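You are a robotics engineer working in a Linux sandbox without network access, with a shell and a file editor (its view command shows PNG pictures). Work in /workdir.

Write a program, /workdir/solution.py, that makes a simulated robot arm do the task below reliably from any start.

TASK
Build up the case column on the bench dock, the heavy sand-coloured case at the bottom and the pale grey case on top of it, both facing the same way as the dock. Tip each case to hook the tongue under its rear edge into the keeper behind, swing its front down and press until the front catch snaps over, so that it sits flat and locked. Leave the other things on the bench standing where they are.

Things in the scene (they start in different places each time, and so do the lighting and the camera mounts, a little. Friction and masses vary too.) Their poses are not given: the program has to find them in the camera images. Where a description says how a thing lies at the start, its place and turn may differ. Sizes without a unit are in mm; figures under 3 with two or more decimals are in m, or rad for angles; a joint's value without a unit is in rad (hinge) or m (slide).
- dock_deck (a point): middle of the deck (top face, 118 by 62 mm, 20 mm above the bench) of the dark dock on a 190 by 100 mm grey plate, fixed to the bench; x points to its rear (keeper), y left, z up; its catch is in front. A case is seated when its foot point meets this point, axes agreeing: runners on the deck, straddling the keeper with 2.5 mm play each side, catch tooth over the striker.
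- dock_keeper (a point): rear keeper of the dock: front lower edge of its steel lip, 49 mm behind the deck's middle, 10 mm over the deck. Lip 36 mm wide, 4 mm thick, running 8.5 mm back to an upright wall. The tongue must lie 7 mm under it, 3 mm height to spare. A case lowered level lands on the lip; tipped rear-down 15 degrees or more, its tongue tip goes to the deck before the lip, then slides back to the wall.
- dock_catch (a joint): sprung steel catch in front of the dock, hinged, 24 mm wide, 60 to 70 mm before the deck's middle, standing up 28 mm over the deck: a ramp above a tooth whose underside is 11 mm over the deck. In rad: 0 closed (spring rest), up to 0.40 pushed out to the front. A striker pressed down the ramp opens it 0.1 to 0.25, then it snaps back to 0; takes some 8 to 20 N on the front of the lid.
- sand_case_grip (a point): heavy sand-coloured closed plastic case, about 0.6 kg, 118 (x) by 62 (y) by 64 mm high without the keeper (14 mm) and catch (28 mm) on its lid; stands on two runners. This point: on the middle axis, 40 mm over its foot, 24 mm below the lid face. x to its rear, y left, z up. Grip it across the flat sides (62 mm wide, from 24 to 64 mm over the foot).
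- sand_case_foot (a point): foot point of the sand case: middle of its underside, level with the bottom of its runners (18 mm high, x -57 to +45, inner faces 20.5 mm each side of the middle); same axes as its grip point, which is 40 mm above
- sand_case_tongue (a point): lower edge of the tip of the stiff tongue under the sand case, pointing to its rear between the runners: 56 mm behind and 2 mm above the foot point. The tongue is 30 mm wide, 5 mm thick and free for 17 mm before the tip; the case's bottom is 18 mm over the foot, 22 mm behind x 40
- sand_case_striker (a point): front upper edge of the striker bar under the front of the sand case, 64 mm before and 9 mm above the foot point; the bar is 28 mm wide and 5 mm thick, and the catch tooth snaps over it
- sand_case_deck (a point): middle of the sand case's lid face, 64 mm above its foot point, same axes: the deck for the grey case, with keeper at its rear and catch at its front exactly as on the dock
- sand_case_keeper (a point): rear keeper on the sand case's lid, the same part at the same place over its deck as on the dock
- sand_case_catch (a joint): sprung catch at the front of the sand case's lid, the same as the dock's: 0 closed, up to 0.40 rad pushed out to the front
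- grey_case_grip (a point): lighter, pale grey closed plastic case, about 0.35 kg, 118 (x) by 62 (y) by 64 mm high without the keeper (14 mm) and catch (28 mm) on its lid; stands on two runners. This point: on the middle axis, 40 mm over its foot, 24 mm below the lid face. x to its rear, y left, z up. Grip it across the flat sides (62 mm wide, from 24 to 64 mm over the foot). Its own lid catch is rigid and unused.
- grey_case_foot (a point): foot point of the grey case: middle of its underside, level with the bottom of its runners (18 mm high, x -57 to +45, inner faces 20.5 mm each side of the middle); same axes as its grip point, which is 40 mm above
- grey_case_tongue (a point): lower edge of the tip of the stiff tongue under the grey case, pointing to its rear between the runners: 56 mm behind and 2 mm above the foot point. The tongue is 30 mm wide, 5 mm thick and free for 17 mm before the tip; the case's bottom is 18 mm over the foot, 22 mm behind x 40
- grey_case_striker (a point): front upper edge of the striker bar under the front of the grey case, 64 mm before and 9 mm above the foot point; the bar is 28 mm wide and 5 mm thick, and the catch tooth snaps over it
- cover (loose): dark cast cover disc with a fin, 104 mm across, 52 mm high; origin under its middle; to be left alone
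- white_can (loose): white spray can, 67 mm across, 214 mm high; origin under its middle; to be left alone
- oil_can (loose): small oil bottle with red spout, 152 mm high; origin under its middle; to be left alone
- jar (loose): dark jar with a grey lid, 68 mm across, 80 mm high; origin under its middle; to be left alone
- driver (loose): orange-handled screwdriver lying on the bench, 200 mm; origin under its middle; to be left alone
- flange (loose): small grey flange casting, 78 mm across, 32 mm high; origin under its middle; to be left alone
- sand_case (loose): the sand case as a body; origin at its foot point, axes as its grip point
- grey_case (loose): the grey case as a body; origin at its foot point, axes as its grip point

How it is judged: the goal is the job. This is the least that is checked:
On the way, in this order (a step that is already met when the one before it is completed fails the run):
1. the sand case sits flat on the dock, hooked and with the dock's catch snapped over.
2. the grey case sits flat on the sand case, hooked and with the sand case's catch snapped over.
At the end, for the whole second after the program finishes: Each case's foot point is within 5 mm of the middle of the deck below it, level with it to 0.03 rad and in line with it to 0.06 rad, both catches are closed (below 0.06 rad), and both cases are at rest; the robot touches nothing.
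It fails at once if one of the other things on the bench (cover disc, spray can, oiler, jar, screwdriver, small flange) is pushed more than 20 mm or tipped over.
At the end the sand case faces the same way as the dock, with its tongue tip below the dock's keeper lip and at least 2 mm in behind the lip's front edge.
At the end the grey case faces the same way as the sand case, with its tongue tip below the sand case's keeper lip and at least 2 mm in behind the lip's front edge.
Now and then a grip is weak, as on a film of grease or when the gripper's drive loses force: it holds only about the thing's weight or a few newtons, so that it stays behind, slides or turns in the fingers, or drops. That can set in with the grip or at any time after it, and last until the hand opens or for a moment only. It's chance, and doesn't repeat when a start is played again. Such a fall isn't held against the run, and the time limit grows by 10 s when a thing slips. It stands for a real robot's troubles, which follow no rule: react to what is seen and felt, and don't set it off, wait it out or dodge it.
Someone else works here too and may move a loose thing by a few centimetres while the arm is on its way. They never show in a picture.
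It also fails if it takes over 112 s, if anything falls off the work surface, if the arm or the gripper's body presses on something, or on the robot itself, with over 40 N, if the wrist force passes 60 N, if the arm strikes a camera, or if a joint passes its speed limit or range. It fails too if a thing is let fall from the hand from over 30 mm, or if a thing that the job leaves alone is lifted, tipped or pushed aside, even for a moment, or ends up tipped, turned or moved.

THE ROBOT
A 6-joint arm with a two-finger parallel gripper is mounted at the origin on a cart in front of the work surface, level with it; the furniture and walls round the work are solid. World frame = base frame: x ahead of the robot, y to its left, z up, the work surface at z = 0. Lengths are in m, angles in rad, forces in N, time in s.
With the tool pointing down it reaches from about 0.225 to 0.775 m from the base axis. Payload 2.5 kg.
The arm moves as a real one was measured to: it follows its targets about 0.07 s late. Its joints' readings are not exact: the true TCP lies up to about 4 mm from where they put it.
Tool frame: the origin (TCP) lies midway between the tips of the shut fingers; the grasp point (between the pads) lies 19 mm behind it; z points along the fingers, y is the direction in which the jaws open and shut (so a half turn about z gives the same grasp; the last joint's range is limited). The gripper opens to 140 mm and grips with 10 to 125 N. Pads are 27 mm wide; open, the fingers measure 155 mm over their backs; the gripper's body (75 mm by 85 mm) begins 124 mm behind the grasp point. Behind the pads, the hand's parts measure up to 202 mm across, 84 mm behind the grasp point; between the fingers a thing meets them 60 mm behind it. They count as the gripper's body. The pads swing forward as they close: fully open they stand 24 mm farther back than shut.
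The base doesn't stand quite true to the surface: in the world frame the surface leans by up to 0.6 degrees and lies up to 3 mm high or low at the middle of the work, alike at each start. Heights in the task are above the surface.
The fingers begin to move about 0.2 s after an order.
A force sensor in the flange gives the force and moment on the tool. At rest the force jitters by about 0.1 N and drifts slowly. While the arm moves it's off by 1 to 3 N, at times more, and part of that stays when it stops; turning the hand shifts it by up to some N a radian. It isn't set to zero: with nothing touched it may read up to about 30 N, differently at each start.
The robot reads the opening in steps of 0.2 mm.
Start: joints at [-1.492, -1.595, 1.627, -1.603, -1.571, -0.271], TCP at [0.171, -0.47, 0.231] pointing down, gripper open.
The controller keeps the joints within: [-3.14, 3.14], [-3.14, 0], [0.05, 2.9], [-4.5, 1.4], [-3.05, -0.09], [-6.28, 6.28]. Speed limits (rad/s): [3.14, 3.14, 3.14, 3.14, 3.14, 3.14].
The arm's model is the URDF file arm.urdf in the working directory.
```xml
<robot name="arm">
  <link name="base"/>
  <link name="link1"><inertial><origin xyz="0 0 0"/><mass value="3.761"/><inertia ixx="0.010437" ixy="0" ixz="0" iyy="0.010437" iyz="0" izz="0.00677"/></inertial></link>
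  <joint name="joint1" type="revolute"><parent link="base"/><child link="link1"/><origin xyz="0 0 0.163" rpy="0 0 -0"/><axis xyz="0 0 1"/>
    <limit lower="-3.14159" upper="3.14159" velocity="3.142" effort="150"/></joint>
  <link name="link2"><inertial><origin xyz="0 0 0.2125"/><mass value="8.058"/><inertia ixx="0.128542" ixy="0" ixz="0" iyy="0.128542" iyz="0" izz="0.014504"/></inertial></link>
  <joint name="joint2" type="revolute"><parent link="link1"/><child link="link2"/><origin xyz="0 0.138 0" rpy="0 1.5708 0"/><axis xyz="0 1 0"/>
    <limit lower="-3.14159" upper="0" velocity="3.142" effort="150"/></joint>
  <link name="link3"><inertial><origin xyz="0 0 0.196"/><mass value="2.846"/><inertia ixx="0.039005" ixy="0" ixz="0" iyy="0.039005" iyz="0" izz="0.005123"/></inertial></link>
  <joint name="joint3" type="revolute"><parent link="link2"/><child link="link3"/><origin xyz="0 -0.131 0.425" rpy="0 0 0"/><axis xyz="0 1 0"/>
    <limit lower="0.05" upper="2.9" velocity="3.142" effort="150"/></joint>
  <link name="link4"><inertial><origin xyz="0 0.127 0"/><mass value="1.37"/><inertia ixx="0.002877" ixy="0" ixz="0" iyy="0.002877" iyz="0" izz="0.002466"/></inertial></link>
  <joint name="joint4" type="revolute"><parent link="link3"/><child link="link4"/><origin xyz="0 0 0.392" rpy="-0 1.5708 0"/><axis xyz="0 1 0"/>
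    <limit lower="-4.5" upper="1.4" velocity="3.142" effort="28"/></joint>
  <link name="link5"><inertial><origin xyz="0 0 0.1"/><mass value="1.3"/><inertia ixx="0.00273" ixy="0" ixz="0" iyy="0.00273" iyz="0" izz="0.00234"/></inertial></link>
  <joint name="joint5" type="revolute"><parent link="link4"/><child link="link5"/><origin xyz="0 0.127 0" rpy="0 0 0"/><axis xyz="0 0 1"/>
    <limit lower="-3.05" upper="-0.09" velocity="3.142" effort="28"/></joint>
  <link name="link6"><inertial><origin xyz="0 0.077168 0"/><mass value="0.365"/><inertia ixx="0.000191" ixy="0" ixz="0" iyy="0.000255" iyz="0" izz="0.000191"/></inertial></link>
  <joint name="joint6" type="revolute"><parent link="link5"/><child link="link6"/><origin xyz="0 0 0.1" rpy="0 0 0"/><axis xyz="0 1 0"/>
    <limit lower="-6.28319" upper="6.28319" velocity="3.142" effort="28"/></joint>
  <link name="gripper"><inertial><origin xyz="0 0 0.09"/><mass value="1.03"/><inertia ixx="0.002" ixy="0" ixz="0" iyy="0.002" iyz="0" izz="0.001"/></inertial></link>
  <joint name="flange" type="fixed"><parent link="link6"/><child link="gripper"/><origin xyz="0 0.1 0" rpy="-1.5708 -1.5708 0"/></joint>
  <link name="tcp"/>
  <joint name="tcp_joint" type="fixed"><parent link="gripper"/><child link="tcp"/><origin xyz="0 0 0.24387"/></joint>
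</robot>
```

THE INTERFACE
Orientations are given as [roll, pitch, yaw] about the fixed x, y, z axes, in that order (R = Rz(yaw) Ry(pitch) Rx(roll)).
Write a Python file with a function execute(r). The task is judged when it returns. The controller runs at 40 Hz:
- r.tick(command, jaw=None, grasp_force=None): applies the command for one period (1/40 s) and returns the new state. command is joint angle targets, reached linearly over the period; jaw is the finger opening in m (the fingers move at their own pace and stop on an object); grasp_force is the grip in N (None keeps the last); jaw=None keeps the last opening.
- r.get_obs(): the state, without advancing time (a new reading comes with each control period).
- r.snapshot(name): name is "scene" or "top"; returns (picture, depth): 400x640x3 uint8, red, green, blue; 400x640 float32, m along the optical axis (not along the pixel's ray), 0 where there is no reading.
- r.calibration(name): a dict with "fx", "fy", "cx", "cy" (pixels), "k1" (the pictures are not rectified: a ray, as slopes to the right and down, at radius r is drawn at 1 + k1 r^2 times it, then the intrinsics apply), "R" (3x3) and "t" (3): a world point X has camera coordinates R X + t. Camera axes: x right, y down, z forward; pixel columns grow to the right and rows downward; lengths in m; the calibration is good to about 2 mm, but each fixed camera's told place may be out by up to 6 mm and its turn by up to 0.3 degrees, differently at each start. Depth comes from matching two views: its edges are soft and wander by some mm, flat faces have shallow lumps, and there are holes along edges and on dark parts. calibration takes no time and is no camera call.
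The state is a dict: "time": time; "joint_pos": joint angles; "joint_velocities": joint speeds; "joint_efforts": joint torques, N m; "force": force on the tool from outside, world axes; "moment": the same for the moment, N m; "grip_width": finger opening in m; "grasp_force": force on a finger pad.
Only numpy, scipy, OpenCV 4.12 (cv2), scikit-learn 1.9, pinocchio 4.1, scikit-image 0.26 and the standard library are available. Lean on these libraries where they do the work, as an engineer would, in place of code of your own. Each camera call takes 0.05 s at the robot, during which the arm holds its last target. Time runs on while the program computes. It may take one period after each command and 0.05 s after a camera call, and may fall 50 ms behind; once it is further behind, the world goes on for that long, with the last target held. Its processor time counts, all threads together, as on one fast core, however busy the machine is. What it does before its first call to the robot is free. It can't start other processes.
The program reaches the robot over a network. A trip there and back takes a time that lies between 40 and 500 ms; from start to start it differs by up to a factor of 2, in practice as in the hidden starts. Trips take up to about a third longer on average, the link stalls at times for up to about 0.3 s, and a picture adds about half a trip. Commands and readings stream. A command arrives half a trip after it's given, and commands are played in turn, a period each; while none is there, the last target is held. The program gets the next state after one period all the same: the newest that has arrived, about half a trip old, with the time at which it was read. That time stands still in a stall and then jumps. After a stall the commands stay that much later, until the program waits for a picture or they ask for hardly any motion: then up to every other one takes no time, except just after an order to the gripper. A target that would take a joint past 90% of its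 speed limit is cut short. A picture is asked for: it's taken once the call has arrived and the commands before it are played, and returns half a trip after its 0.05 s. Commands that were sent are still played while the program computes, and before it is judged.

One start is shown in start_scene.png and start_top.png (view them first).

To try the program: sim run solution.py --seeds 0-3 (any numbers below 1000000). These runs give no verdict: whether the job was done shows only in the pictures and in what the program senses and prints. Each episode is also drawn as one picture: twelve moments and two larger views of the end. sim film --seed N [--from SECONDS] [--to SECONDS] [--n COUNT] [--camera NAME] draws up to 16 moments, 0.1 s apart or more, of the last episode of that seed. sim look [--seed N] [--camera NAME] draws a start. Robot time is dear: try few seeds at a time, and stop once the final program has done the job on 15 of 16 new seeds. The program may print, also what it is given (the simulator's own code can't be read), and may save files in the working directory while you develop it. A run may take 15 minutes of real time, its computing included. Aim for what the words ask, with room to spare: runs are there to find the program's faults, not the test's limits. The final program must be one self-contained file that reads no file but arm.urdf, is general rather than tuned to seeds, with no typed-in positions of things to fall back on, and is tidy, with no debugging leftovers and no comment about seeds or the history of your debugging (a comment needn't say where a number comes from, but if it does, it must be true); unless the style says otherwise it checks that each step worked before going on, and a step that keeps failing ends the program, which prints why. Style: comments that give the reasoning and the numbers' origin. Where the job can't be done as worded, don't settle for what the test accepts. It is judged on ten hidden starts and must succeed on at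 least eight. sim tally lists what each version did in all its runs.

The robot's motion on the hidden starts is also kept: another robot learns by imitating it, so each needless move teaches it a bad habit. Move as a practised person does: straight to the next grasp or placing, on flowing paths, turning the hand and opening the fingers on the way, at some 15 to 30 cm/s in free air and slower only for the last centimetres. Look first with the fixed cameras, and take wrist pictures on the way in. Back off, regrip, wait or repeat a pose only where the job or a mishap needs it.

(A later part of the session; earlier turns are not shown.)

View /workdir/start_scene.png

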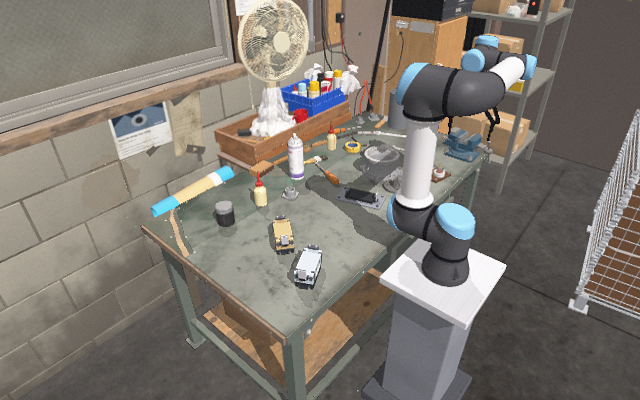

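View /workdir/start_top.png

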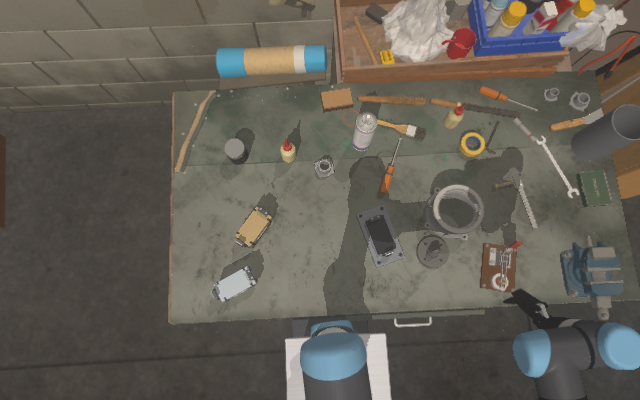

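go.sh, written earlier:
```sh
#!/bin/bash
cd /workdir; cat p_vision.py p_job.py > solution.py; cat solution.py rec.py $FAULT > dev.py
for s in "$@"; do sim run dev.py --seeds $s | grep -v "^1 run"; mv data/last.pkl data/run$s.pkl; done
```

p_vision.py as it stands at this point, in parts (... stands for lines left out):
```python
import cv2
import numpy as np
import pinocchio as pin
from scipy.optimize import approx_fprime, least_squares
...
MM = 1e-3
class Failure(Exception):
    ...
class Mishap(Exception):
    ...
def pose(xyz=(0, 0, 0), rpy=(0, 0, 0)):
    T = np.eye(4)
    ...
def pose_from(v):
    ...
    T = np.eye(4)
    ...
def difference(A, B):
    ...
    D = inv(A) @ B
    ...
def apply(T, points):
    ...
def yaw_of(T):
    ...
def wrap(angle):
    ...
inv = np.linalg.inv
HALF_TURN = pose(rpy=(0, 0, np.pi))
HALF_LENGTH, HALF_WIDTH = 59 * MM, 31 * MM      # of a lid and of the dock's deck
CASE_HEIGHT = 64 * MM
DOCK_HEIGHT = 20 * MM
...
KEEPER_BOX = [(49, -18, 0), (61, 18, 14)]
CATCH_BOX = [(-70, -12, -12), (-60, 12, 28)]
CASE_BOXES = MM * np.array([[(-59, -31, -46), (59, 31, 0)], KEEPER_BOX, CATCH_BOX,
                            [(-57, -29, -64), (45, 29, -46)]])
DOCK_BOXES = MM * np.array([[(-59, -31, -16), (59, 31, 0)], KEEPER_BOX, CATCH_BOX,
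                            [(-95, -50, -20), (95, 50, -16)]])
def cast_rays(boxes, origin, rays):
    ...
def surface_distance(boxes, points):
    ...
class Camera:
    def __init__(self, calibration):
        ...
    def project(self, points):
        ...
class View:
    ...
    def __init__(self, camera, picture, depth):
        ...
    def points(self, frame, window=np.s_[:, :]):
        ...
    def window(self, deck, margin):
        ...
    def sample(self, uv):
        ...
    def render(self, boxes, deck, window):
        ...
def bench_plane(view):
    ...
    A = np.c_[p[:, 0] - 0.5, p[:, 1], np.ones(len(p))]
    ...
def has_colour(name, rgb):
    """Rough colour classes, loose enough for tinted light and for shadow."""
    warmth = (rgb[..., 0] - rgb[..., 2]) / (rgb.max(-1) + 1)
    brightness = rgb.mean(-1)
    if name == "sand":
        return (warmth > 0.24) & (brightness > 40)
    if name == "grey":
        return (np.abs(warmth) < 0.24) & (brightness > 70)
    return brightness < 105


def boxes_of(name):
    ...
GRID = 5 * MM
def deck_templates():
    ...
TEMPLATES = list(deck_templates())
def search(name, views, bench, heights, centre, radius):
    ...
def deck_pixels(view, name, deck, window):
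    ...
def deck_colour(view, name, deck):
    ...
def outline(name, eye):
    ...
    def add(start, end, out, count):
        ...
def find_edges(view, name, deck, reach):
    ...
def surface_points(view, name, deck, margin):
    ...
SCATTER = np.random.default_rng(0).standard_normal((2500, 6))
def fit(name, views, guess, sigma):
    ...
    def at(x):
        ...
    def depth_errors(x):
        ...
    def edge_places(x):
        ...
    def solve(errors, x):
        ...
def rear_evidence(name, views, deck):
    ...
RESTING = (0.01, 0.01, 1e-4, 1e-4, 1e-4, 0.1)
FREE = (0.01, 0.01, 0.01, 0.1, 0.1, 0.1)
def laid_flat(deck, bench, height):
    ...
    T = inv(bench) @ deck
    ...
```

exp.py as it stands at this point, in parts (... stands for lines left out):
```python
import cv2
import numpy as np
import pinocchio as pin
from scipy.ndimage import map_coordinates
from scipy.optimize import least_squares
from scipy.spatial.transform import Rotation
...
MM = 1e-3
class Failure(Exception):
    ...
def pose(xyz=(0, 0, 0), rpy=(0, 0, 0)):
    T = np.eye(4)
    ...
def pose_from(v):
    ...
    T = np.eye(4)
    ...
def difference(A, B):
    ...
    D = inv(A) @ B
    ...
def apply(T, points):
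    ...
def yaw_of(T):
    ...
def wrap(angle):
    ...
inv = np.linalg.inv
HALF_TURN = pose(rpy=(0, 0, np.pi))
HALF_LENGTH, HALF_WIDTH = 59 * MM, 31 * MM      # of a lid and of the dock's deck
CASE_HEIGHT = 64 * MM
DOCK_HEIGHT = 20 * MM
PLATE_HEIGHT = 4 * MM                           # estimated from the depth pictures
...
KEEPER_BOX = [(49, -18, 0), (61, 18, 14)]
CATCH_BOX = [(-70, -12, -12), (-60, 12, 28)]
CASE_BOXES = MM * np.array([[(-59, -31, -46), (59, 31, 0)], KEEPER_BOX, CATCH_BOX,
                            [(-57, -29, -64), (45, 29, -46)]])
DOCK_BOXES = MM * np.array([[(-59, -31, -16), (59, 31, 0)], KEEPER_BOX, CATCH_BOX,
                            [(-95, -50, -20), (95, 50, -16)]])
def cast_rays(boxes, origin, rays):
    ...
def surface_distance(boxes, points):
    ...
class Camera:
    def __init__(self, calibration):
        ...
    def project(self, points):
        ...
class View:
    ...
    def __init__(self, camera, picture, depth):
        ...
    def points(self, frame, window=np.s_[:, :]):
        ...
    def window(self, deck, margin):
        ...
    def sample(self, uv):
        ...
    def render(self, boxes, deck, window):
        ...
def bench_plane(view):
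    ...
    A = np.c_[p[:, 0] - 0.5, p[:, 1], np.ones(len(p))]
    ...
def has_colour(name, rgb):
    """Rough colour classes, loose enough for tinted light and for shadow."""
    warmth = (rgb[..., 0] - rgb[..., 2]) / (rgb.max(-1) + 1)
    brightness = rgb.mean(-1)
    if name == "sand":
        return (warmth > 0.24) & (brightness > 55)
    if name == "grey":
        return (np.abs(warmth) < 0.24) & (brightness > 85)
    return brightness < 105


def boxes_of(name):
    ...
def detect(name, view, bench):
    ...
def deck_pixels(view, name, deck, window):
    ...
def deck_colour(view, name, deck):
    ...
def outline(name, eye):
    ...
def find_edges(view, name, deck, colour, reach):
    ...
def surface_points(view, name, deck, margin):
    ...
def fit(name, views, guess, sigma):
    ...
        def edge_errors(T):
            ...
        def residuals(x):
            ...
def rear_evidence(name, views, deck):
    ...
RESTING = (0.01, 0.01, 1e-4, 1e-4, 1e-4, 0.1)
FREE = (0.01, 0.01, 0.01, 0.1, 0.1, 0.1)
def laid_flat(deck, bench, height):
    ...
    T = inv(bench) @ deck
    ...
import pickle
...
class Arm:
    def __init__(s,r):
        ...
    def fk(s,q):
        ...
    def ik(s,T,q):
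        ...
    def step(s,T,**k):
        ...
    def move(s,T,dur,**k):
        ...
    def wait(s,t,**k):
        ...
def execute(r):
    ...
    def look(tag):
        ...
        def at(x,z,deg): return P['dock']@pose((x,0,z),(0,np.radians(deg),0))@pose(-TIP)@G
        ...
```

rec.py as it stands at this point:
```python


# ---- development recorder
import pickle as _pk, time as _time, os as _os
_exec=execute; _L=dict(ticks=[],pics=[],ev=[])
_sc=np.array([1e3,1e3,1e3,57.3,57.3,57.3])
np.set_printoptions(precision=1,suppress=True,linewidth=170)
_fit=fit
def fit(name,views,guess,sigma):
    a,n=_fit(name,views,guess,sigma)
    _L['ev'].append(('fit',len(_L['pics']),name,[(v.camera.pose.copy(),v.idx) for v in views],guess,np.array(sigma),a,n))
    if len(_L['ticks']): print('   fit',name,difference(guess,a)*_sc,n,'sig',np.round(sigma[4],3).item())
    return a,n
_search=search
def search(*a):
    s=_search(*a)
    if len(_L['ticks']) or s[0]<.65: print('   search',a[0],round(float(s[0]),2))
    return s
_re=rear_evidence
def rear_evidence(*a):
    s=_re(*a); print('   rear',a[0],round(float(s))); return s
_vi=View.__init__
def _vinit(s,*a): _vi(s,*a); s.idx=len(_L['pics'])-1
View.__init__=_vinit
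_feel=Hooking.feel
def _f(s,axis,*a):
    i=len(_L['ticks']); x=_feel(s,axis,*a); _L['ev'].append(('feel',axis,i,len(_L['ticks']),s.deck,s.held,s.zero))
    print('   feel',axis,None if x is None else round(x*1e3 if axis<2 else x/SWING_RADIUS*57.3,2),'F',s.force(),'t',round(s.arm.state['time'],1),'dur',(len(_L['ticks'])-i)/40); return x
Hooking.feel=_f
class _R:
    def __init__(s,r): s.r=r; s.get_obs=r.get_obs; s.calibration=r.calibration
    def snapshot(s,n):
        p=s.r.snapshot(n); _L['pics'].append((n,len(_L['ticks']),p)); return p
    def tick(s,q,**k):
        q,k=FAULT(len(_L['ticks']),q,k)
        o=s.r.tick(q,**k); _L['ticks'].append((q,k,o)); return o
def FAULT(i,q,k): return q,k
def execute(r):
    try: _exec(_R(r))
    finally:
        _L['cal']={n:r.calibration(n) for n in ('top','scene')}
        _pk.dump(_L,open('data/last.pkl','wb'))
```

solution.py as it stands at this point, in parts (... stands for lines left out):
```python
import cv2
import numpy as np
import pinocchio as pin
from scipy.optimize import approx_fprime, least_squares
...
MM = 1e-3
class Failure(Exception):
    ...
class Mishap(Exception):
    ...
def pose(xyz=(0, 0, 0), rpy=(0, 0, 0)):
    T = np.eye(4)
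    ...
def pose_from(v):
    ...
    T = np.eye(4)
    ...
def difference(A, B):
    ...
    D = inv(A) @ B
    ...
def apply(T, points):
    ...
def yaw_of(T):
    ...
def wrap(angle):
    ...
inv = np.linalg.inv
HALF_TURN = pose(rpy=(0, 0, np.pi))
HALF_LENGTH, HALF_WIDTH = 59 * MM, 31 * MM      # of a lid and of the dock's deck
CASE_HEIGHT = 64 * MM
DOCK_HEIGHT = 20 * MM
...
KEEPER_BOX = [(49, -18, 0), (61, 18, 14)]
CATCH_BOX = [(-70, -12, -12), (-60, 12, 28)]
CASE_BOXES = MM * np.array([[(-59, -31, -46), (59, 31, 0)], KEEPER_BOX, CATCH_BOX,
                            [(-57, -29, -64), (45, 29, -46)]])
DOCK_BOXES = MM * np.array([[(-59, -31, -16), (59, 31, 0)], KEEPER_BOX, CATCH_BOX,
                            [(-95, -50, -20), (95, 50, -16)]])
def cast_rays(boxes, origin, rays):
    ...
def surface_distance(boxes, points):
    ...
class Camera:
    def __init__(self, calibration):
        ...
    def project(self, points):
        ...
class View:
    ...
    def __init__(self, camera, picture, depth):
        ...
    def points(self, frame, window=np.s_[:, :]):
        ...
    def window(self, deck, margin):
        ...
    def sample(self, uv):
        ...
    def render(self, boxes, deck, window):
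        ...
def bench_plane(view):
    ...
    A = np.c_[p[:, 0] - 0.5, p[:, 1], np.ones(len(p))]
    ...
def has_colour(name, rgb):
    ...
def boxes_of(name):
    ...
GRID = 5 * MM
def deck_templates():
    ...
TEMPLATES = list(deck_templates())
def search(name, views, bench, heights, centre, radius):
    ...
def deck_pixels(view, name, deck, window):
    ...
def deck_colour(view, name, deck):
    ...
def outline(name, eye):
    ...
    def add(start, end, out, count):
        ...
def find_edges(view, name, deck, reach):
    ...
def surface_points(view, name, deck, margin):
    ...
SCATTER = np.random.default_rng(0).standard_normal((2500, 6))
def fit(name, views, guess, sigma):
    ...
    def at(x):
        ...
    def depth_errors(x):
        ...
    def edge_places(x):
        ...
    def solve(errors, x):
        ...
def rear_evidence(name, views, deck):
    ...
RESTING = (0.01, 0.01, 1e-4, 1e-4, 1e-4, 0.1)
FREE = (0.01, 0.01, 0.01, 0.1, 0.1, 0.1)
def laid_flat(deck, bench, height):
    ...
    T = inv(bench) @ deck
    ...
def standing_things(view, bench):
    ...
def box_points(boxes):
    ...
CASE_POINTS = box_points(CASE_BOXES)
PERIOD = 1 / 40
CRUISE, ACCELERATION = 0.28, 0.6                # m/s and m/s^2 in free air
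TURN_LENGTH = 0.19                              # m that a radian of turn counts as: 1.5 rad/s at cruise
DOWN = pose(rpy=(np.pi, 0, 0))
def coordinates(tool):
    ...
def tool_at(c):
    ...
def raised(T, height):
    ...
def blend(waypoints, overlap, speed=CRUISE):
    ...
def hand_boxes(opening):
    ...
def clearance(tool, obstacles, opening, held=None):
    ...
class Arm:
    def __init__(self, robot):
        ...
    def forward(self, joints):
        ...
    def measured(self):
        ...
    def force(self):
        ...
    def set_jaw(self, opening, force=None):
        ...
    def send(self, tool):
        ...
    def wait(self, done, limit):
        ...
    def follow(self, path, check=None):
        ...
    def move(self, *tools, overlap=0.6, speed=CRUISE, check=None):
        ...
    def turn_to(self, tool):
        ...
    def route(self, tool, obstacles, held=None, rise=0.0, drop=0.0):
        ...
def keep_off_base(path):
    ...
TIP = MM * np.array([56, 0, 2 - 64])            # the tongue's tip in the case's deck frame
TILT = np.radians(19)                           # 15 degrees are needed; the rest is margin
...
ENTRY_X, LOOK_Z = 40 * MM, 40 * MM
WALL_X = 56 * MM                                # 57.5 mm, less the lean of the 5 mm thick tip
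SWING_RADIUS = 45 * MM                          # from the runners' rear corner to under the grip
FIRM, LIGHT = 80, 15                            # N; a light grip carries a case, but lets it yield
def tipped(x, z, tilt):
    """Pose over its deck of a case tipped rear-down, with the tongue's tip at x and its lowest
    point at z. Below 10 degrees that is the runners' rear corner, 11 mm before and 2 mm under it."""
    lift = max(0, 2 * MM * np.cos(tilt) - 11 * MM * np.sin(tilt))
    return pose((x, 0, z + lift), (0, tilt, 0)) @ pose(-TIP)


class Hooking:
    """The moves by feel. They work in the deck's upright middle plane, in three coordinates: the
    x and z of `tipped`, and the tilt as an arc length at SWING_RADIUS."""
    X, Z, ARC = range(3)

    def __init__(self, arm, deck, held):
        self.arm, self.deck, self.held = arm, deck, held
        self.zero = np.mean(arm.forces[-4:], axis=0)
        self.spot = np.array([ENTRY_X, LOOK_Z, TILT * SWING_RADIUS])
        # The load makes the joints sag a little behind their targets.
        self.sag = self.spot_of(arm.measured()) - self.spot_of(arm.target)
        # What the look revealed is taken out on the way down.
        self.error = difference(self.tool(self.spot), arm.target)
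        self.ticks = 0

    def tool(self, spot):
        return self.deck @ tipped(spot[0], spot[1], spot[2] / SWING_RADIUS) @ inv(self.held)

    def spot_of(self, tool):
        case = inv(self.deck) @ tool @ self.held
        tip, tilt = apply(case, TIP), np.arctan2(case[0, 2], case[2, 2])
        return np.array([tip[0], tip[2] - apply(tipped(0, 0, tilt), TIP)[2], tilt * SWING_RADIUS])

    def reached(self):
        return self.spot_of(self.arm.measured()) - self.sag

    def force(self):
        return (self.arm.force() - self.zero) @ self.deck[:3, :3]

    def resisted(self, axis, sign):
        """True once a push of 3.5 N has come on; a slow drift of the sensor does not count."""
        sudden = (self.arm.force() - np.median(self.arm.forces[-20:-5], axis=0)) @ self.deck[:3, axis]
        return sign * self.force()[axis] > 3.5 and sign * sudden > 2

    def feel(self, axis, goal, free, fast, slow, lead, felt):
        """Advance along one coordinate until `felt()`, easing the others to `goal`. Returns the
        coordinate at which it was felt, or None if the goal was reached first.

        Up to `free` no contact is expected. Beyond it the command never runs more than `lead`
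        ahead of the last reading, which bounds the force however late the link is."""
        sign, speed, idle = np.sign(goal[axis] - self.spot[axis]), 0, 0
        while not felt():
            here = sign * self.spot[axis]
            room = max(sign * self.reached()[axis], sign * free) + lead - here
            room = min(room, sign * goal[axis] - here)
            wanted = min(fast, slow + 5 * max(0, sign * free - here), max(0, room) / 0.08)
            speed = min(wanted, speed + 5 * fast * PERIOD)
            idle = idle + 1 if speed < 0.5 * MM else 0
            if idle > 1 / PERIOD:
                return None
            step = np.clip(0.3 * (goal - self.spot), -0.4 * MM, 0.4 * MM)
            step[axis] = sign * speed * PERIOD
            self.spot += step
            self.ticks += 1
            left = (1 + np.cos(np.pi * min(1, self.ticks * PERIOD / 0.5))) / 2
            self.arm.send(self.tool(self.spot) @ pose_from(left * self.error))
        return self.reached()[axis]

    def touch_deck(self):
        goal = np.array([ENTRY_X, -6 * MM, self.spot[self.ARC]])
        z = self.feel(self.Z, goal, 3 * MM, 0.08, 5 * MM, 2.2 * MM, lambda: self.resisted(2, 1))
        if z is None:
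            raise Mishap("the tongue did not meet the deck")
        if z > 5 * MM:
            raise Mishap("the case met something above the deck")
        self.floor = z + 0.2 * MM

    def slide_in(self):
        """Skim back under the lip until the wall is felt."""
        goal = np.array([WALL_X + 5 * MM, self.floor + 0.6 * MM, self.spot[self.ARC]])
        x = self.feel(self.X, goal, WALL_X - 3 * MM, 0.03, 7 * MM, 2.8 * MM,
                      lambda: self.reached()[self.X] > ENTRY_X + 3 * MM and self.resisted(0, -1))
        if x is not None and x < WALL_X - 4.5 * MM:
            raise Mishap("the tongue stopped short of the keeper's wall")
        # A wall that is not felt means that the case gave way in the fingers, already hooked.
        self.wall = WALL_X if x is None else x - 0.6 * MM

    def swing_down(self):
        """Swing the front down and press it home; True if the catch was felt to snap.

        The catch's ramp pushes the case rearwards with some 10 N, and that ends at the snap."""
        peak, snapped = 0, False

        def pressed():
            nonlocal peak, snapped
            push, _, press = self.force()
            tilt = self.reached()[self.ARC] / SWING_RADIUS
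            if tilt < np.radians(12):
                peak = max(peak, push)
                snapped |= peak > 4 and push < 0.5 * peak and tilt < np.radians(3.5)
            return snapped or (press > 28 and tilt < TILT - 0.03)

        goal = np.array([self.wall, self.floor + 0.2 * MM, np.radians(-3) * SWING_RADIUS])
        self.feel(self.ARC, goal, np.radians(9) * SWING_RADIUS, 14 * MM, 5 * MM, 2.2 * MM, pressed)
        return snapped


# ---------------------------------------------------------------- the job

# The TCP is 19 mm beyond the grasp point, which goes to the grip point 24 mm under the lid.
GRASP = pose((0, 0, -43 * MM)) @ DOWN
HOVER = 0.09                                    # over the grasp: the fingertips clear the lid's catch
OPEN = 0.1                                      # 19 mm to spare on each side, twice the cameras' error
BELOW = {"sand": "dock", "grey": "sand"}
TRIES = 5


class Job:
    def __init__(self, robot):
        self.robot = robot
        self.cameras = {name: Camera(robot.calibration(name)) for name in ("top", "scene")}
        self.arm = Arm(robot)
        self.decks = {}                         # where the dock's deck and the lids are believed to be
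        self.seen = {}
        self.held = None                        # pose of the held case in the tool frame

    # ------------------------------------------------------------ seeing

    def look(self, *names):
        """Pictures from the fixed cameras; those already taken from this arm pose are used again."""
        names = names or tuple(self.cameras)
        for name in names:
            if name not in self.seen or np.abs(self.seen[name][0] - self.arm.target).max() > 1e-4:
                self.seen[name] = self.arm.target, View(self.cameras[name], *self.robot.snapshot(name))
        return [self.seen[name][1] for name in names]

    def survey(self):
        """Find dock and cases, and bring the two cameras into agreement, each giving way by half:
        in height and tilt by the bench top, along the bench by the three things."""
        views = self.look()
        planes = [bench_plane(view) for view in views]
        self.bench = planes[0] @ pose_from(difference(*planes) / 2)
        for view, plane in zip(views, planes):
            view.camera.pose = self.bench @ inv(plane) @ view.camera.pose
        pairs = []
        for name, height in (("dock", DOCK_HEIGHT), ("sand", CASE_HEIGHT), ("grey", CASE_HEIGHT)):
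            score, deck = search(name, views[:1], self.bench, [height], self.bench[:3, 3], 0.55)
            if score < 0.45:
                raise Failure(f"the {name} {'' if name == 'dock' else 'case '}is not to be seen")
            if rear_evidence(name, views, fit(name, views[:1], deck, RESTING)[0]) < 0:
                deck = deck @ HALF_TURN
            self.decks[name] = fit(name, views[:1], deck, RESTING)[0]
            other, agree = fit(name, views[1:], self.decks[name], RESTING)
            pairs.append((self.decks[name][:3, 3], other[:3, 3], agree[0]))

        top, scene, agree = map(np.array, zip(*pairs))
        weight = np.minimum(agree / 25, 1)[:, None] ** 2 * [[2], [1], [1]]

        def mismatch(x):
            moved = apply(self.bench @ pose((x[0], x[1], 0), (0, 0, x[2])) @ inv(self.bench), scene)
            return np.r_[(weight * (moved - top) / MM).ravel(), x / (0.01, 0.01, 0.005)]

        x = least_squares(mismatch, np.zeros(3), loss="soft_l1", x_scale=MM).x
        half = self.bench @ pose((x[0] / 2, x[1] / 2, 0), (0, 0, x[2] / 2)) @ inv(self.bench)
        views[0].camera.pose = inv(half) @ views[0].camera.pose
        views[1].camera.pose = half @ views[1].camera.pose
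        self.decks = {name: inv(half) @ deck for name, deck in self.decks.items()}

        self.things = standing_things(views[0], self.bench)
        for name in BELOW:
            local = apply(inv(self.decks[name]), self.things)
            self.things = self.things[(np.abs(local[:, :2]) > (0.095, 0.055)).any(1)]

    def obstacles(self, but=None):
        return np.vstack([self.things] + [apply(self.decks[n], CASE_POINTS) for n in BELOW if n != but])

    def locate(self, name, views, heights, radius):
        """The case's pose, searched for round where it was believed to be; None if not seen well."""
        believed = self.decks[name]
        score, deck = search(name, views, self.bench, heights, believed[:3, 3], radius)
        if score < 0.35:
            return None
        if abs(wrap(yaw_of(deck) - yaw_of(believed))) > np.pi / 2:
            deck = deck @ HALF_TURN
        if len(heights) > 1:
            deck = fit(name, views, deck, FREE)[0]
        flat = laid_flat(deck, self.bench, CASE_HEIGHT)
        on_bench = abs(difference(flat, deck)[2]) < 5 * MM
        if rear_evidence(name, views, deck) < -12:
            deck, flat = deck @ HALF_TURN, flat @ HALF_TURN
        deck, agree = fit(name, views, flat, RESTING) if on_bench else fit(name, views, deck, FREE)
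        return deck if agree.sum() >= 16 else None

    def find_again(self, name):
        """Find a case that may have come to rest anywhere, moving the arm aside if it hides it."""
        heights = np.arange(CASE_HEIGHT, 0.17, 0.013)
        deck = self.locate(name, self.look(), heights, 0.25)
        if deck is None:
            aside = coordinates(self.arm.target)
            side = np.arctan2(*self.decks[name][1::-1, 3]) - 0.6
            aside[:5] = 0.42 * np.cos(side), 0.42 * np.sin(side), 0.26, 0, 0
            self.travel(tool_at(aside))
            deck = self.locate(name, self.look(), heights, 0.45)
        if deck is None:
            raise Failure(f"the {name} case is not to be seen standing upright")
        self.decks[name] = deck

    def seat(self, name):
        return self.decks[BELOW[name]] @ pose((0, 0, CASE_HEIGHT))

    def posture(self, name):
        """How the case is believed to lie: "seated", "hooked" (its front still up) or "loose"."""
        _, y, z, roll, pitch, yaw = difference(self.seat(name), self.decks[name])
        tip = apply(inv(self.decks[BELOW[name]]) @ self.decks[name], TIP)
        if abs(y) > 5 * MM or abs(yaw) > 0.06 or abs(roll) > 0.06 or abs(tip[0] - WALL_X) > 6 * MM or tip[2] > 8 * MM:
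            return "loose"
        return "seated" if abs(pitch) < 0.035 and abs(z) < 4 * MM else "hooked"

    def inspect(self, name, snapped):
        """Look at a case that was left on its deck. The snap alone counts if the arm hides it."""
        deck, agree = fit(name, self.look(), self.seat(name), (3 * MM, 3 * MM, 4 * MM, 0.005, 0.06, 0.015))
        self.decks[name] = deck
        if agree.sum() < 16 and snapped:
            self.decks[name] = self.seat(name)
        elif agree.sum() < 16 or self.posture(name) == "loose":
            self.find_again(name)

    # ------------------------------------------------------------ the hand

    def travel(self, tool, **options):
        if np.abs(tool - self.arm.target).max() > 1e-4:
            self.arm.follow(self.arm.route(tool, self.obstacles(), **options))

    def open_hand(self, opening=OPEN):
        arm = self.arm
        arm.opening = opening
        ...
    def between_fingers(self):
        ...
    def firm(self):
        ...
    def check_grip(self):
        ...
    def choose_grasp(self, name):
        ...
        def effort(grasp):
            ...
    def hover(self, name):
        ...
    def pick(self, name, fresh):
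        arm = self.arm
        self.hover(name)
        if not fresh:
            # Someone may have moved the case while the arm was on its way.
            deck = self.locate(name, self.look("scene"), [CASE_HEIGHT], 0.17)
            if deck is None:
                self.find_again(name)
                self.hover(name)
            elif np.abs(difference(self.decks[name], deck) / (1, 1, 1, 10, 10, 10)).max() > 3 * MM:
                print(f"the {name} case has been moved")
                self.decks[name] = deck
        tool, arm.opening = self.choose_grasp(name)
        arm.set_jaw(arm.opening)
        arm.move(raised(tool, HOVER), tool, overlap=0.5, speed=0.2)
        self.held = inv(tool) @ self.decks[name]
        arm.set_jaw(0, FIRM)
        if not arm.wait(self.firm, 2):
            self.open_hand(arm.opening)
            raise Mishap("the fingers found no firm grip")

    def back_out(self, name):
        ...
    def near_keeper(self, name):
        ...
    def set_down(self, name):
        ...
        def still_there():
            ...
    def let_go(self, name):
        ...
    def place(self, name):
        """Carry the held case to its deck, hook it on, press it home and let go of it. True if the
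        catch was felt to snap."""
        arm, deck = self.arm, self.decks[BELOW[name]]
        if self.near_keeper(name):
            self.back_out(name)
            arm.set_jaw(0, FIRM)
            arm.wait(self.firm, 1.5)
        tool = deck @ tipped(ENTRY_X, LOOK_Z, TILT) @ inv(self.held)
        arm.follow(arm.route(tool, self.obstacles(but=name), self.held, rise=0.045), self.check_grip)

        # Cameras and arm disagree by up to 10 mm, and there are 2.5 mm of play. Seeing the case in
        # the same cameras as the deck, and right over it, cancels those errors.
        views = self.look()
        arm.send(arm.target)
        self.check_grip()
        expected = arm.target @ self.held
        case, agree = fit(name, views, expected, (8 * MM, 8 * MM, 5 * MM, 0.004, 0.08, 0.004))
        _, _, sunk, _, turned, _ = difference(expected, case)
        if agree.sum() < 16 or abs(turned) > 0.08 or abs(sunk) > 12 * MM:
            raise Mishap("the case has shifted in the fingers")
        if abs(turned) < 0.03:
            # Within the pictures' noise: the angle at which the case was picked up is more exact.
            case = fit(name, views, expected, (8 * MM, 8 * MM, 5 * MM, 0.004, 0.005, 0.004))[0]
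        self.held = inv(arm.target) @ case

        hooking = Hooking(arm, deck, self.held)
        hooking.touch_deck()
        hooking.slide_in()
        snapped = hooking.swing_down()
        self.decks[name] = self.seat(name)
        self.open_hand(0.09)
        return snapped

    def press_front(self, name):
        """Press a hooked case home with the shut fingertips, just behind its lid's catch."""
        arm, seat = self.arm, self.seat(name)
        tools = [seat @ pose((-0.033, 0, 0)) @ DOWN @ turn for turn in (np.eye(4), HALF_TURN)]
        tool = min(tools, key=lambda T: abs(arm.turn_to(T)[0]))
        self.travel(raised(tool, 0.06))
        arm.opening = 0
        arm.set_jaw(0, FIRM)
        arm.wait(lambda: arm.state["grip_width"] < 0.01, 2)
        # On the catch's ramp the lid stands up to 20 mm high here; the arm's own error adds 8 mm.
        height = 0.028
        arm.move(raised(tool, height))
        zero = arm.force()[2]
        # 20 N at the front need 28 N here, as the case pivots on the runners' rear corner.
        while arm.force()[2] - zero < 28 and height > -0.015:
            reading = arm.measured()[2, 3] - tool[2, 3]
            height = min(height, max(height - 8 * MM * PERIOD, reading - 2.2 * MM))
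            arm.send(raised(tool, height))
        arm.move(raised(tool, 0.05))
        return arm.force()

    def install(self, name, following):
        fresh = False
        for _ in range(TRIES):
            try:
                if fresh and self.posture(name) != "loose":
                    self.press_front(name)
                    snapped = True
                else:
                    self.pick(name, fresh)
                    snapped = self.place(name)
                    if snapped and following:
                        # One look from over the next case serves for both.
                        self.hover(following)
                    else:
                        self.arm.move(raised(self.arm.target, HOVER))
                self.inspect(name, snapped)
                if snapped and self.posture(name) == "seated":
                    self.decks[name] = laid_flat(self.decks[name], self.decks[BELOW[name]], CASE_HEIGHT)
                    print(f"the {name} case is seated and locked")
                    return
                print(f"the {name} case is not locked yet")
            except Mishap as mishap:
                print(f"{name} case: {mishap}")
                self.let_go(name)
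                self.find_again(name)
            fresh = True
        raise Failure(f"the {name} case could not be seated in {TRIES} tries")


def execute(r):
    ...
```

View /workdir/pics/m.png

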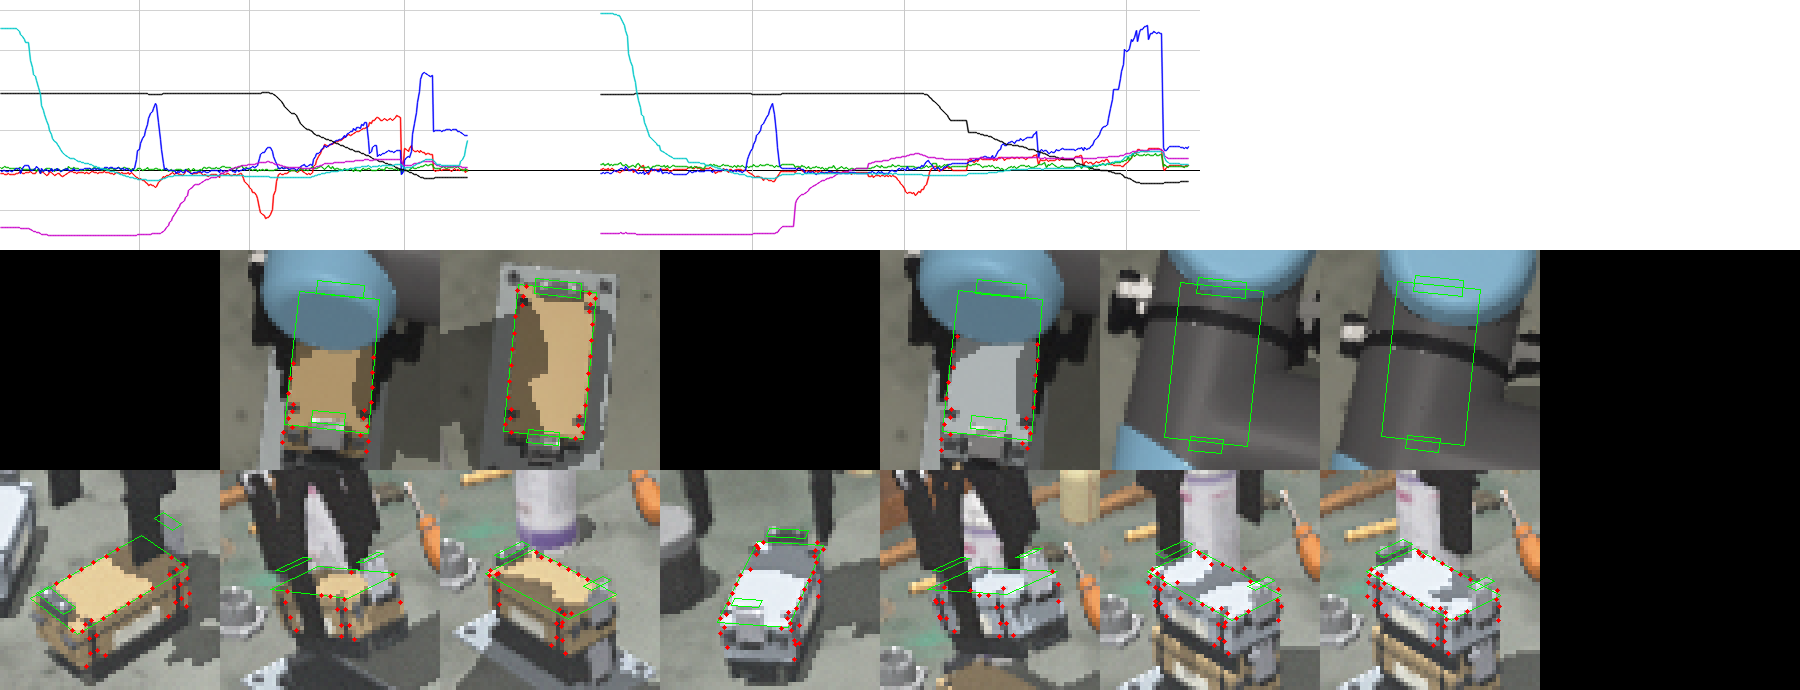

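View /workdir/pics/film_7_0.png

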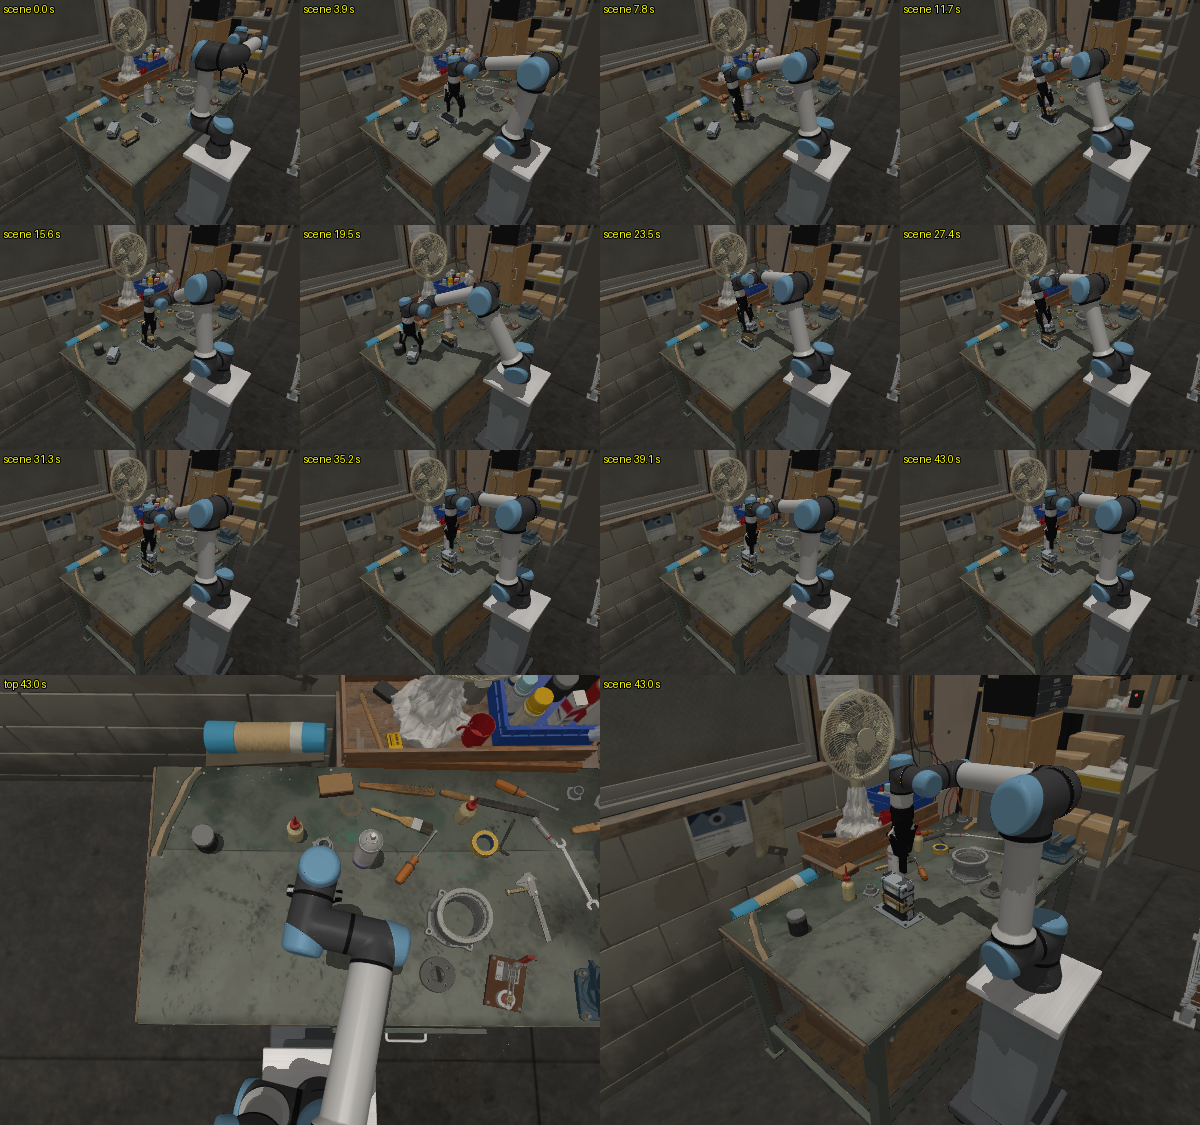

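```bash
cd /workdir; python - <<'E'
s=open('p_job.py').read()
def rep(a,b,new):
    global s
    i=s.index(a); j=s.index(b,i); s=s[:i]+new+s[j:]
rep("    def swing_down(","# ---------------------------------------------------------------- the job",'''    def swing_down(self):
        """Swing the front down and press it home; True if it was felt to get there.

        The catch's ramp resists most at about 5 degrees and then lets the striker by. The tooth
        snaps over at about 1 degree, so a new, firm rise of force near level is the deck itself."""
        least, home = np.inf, False

        def stopped():
            nonlocal least, home
            press, tilt = self.force()[2], self.reached()[self.ARC] / SWING_RADIUS
            if tilt < np.radians(3.5):
                least = min(least, press)
            home = tilt < np.radians(2) and press > max(least + 7, 9)
            return home or (press > 28 and tilt < TILT - 0.03)

        goal = np.array([self.wall, self.floor + 0.2 * MM, np.radians(-3.5) * SWING_RADIUS])
        self.feel(self.ARC, goal, np.radians(7) * SWING_RADIUS, 14 * MM, 4.5 * MM, 2.0 * MM, stopped)
        return home


''')
rep("    def locate(","    def seat(",'''    def locate(self, name, views, heights, radius):
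        """The case's pose, searched for round where it was believed to be and facing about the
        same way, and the number of edge pieces that bear it out."""
        believed = self.decks[name]
        score, deck = search(name, views, self.bench, heights, believed[:3, 3], radius)
        if score < 0.35:
            return believed, 0
        if abs(wrap(yaw_of(deck) - yaw_of(believed))) > np.pi / 2:
            deck = deck @ HALF_TURN
        if len(heights) > 1:
            deck = fit(name, views, deck, FREE)[0]
        flat = laid_flat(deck, self.bench, CASE_HEIGHT)
        on_bench = abs(difference(flat, deck)[2]) < 5 * MM
        deck, agree = fit(name, views, flat, RESTING) if on_bench else fit(name, views, deck, FREE)
        return deck, agree.sum()

    def find_again(self, name):
        """Find a case that may have come to rest anywhere, moving the arm aside if it hides it."""
        heights = np.arange(CASE_HEIGHT, 0.17, 0.013)
        deck, agree = self.locate(name, self.look(), heights, 0.2)
        turned = abs(wrap(yaw_of(deck) - yaw_of(self.decks[name])))
        if agree < WELL_SEEN or rear_evidence(name, self.look(), deck) < (20 if turned > 0.5 else -10):
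            aside = coordinates(self.arm.target)
            side = np.arctan2(*self.decks[name][1::-1, 3]) - 0.7
            aside[:5] = 0.42 * np.cos(side), 0.42 * np.sin(side), 0.26, 0, 0
            self.travel(tool_at(aside), rise=0.05)
            deck, agree = self.locate(name, self.look(), heights, 0.4)
            if agree < WELL_SEEN:
                raise Failure(f"the {name} case is not to be seen standing upright")
            if rear_evidence(name, self.look(), deck) < 0:
                deck = fit(name, self.look(), deck @ HALF_TURN, FREE)[0]
        self.decks[name] = deck

    def check_place(self, name):
        """From over the case, see whether someone has moved it while the arm was on its way."""
        views = self.look("scene")
        unmoved, agree = fit(name, views, self.decks[name], RESTING)
        deck, found = self.locate(name, views, [CASE_HEIGHT], 0.17)
        if found <= agree[0]:
            deck, found = unmoved, agree[0]
        if found < WELL_SEEN:
            self.find_again(name)
            self.hover(name)
        elif np.abs(difference(self.decks[name], deck) / (1, 1, 1, 10, 10, 10)).max() > 4 * MM:
            print(f"the {name} case has been moved")
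            self.decks[name] = deck

''')
rep("    def posture(","    # ------------------------------------------------------------ the hand",'''    def posture(self, name):
        """How the case is believed to lie: "seated", "hooked" (its front still up) or "loose".

        Flat at this height and this near its seat, it can only be between keeper and catch."""
        x, y, z, roll, pitch, yaw = np.abs(difference(self.seat(name), self.decks[name]))
        if x < 7 * MM and y < 10 * MM and z < 5 * MM and pitch < 0.04 and yaw < 0.12:
            return "seated"
        tip = apply(inv(self.decks[BELOW[name]]) @ self.decks[name], TIP)
        in_line = y < 4.5 * MM and yaw < 0.05 and roll < 0.06
        return "hooked" if in_line and abs(tip[0] - WALL_X) < 6 * MM and tip[2] < 8 * MM else "loose"

    def inspect(self, name, pressed):
        """Look at a case that was left on its deck. What was felt counts if the arm hides it."""
        deck, agree = fit(name, self.look(), self.seat(name), (2 * MM, 2 * MM, 4 * MM, 0.005, 0.06, 0.015))
        self.decks[name] = deck
        if agree.sum() < WELL_SEEN and pressed:
            self.decks[name] = self.seat(name)
        elif agree.sum() < WELL_SEEN or self.posture(name) == "loose":
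            self.find_again(name)

''')
rep("            # Someone may have moved","        tool, arm.opening = self.choose_grasp","            self.check_place(name)\n")
s=s.replace("agree.sum() < 16","agree.sum() < WELL_SEEN").replace("TRIES = 5","TRIES = 5\nWELL_SEEN = 16                                  # edge pieces; a clear view gives 30 to 40").replace("snapped","pressed").replace("catch was felt to snap.","case was felt to go home.")
s=s.replace("        return arm.force()\n\n    def install","\n    def install")
open('p_job.py','w').write(s)
s=open('p_vision.py').read().replace("(brightness > 70)","(brightness > 55)"); open('p_vision.py','w').write(s)
s=open('rec.py').read()
s=s.replace("    try: _exec(_R(r))\n","""    try:
        _exec(_R(r)); j=_J[0]; _L['end']=len(_L['ticks']); print('done at',round(j.arm.state['time'],1))
        j.arm.move(pose((-.05,-.25,.1))@j.arm.target,speed=.45); V=j.look(); D=j.decks['dock']
        a,n=_fit('sand',V,D@pose((0,0,.064)),(.003,.003,.003,.005,.02,.02)); b,k=_fit('grey',V,D@pose((0,0,.128)),(.003,.003,.003,.005,.04,.02))
        S=j.decks['sand']
        print('FINAL sand(earlier)',difference(D@pose((0,0,.064)),S)*_sc,' grey/sand',difference(S@pose((0,0,.064)),b)*_sc,k)
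        t=standing_things(V[0],j.bench); _L['decks']=j.decks; _L['things']=j.things
""").replace("def FAULT","_J=[]; _ji=Job.__init__\ndef _jinit(s,r): _ji(s,r); _J.append(s)\nJob.__init__=_jinit\ndef FAULT")
open('rec.py','w').write(s)
E
./go.sh 2 3 14 17; python pl.py pf 2 3 14 17
```

```text
seed 2: stopped at 122.01 s: out of time (122.01 s, 0.65 s of it while the program computed)
  peaks (forces smoothed over 0.04 s; joint_speed as a share of its limit): {'wrist_N': 27.84, 'joint_speed': 0.6}; upsets: ['sand_case was moved 19 mm at 3.9 s']
  printed:
       rear dock 48
       rear sand 44
       rear grey -40
       fit sand [ -8.3 -18.1  -0.   -0.   -0.    0. ] [31] sig 0.0
       search sand 0.61
       fit sand [-4.4 -7.7 -0.  -0.  -0.   1.8] [32] sig 0.0
    the sand case has been moved
       fit sand [-1.8  6.5 -2.5 -0.  -0.2 -0. ] [16 20] sig 0.08
       fit sand [-1.7  6.5 -2.7 -0.   0.  -0. ] [16 17] sig 0.005
       feel 1 -1.9 F [-1.2  0.8  3.8] t 11.8 dur 2.35
       feel 0 56.01 F [-3.6  0.6  0.9] t 13.3 dur 1.475
       feel 2 -0.53 F [3.1 2.3 9.5] t 15.7 dur 2.475
       fit sand [-0.7 -0.7 -0.3  0.  -0.3  0.1] [25 20] sig 0.06
    the sand case is seated and locked
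       fit grey [ 0.9 -0.5 -0.   0.   0.   0. ] [37] sig 0.0
       search grey 0.81
       fit grey [11.   7.3 -0.   0.  -0.   0.5] [33] sig 0.0
       fit grey [ 9.8  6.5 -0.3 -0.  -0.4 -0.1] [13 14] sig 0.08
       fit grey [ 9.7  6.6 -0.4 -0.  -0.  -0.1] [13 14] sig 0.005
       feel 1 -3.23 F [-0.2  0.7  3.6] t 26.4 dur 2.625
       feel 0 53.27 F [-3.5  0.3  3.2] t 27.6 dur 1.175
       feel 2 None F [1.3 1.  6.4] t 31.4 dur 3.85
       fit grey [-0.6 -3.4 -2.4 -0.  -0.3 -0.7] [ 7 21] sig 0.06
    the grey case is not locked yet
seed 2 drawn, picture: /workdir/pics/film_8_2.png
seed 3: ran (36.56 s, 0.69 s of it while the program computed)
  peaks (forces smoothed over 0.04 s; joint_speed as a share of its limit): {'wrist_N': 28.17, 'joint_speed': 0.63}; upsets: ['sand_case was moved 25 mm at 3.6 s']
  printed:
       rear dock 18
       rear sand 29
       rear grey -50
       fit sand [ 6.6 10.4 -0.   0.  -0.   2.1] [15] sig 0.0
       search sand 0.74
       fit sand [-2.4 -6.1 -0.   0.   0.  -3.6] [27] sig 0.0
    the sand case has been moved
       fit sand [ 2.4 -1.2  0.4 -0.   0.6 -0.1] [15 16] sig 0.08
       fit sand [ 2.5 -1.3  0.4  0.   0.1 -0.1] [16 15] sig 0.005
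       feel 1 -1.35 F [-1.1 -0.1  3.8] t 11.3 dur 2.1
       feel 0 56.77 F [-4.  -0.  -0.1] t 12.9 dur 1.575
       feel 2 -0.03 F [ 0.8  0.  10.1] t 15.4 dur 2.5
       fit sand [-1.  -0.1 -1.  -0.1 -0.2 -0.2] [25 31] sig 0.06
    the sand case is seated and locked
       fit grey [-1.  -3.  -0.   0.   0.  -0.1] [37] sig 0.0
       search grey 0.79
       fit grey [-5.   2.8 -0.   0.   0.   0.8] [37] sig 0.0
       fit grey [ 3.9 -1.2  1.5 -0.   0.7 -0.1] [13 16] sig 0.08
       fit grey [ 3.8 -1.2  1.8 -0.   0.  -0.1] [13 19] sig 0.005
       feel 1 -0.69 F [-1.3  0.6  3.6] t 26.4 dur 1.975
       feel 0 60.12 F [-4.6 -0.1  0.7] t 28.5 dur 2.1
       feel 2 -0.13 F [-1.2  1.5 11.6] t 30.9 dur 2.375
       fit grey [ 1.7  1.5  0.9 -0.  -0.2 -0. ] [ 0 25] sig 0.06
    the grey case is seated and locked
    done at 32.2
    FINAL sand(earlier) [-1.  -0.1 -0.  -0.  -0.  -0.2]  grey/sand [ 3.3 -0.3 -1.3 -0.1 -0.2 -0.4] [26 34]
seed 3 drawn, picture: /workdir/pics/film_9_3.png
seed 14: ran (39.28 s, 0.78 s of it while the program computed)
  peaks (forces smoothed over 0.04 s; joint_speed as a share of its limit): {'wrist_N': 29.53, 'joint_speed': 0.44}
  printed:
       rear dock 17
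       rear sand -57
       rear grey 40
       fit sand [-1.4 -1.4  0.  -0.  -0.   0.2] [23] sig 0.0
       search sand 0.61
       fit sand [-5.4  4.3  0.  -0.  -0.  -0.1] [23] sig 0.0
       fit sand [ 5.1  6.  -0.6  0.  -0.5 -0.1] [14 16] sig 0.08
       fit sand [ 5.1  6.  -0.6  0.  -0.  -0.1] [14 16] sig 0.005
       feel 1 -1.04 F [-0.3  0.7  3.7] t 12.7 dur 2.1
       feel 0 57.27 F [-3.7  0.4 -1.2] t 14.4 dur 1.75
       feel 2 0.06 F [2.8 1.7 9.4] t 17.1 dur 2.6
       fit sand [-0.5 -0.4 -0.6 -0.1 -0.2 -0. ] [ 9 30] sig 0.06
    the sand case is seated and locked
       fit grey [-0.6 -1.5 -0.   0.   0.  -2.2] [27] sig 0.0
       search grey 0.8
       fit grey [-13.3   4.3  -0.    0.    0.    0.7] [21] sig 0.0
       fit grey [ 3.6  5.2  0.1  0.   0.  -0.1] [14 16] sig 0.08
       fit grey [ 3.5  5.3  0.1  0.   0.  -0.1] [13 15] sig 0.005
       feel 1 -0.83 F [-1.   0.4  4.1] t 28.1 dur 2.025
       feel 0 59.78 F [-4.7  0.6  1.1] t 30.6 dur 2.5
       feel 2 -0.04 F [ 0.1  2.5 13.7] t 33.2 dur 2.575
       fit grey [ 1.6 -1.9 -1.1 -0.   0.4 -0.4] [ 1 23] sig 0.06
    the grey case is seated and locked
    done at 34.6
    FINAL sand(earlier) [-0.5 -0.4  0.   0.  -0.  -0. ]  grey/sand [ 1.7 -1.  -0.9 -0.1 -0.2 -0.5] [28 29]
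seed 14 drawn, picture: /workdir/pics/film_10_14.png
seed 17: ran (41.18 s, 0.73 s of it while the program computed)
  peaks (forces smoothed over 0.04 s; joint_speed as a share of its limit): {'wrist_N': 29.54, 'joint_speed': 0.31}
  printed:
       rear dock 16
       rear sand -34
       rear grey -36
       fit sand [-1.9  1.3  0.  -0.  -0.   1.2] [32] sig 0.0
       search sand 0.81
       fit sand [ 4.5 -1.6  0.  -0.  -0.  -0.7] [31] sig 0.0
       fit sand [ 1.7  5.3 -1.9  0.   0.6 -0. ] [14 12] sig 0.08
       fit sand [ 1.8  5.3 -1.6  0.   0.  -0. ] [15 12] sig 0.005
       feel 1 -1.05 F [-1.4  0.5  4. ] t 10.9 dur 1.95
       feel 0 56.55 F [-3.8  0.4  1.1] t 12.3 dur 1.475
       feel 2 -0.32 F [0.4 2.3 9.1] t 14.7 dur 2.35
       fit sand [-0.6 -0.2 -1.2 -0.1  1.  -0.3] [28 29] sig 0.06
    the sand case is seated and locked
       fit grey [ 0.1  2.2  0.  -0.  -0.  -0.1] [23] sig 0.0
       search grey 0.75
       fit grey [ 6.5 -0.9  0.  -0.  -0.  -0.1] [25] sig 0.0
       fit grey [ 3.   5.2 -1.  -0.   0.2 -0.1] [14 13] sig 0.08
       fit grey [ 3.   5.2 -1.  -0.   0.  -0.1] [14 13] sig 0.005
       feel 1 -1.9 F [-0.5  0.6  3.9] t 24.2 dur 2.15
       feel 0 58.94 F [-4.1  0.8 -0.1] t 26.1 dur 1.85
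       feel 2 -0.48 F [ 1.1  2.7 11.3] t 28.5 dur 2.4
       fit grey [-1.2 -0.7 -0.8 -0.  -2.7 -0.1] [ 1 27] sig 0.06
    the grey case is not locked yet
       fit grey [ 1.1  0.7 -0.4 -0.2  0.5  0.2] [ 4 31] sig 0.06
    the grey case is seated and locked
    done at 37.1
    FINAL sand(earlier) [-0.6 -0.2  0.  -0.   0.  -0.3]  grey/sand [ 1.7 -0.8 -1.3 -0.1 -0.2 -0.3] [28 34]
seed 17 drawn, picture: /workdir/pics/film_11_17.png
mv: cannot stat 'data/last.pkl': No such file or directory
Traceback (most recent call last):
  File "/workdir/pl.py", line 44, in <module>
    cv2.imwrite('pics/m.png',np.vstack([f(load(s)) for s in sys.argv[2:] for k,f in (('p',plot),('f',fits)) if k in mode]))
                                          ~~~~^^^
  File "/workdir/pl.py", line 7, in load
    def load(s): return pickle.load(open(f'data/run{s}.pkl','rb'))
                                    ~~~~^^^^^^^^^^^^^^^^^^^^^^^^^
FileNotFoundError: [Errno 2] No such file or directory: 'data/run2.pkl'
```

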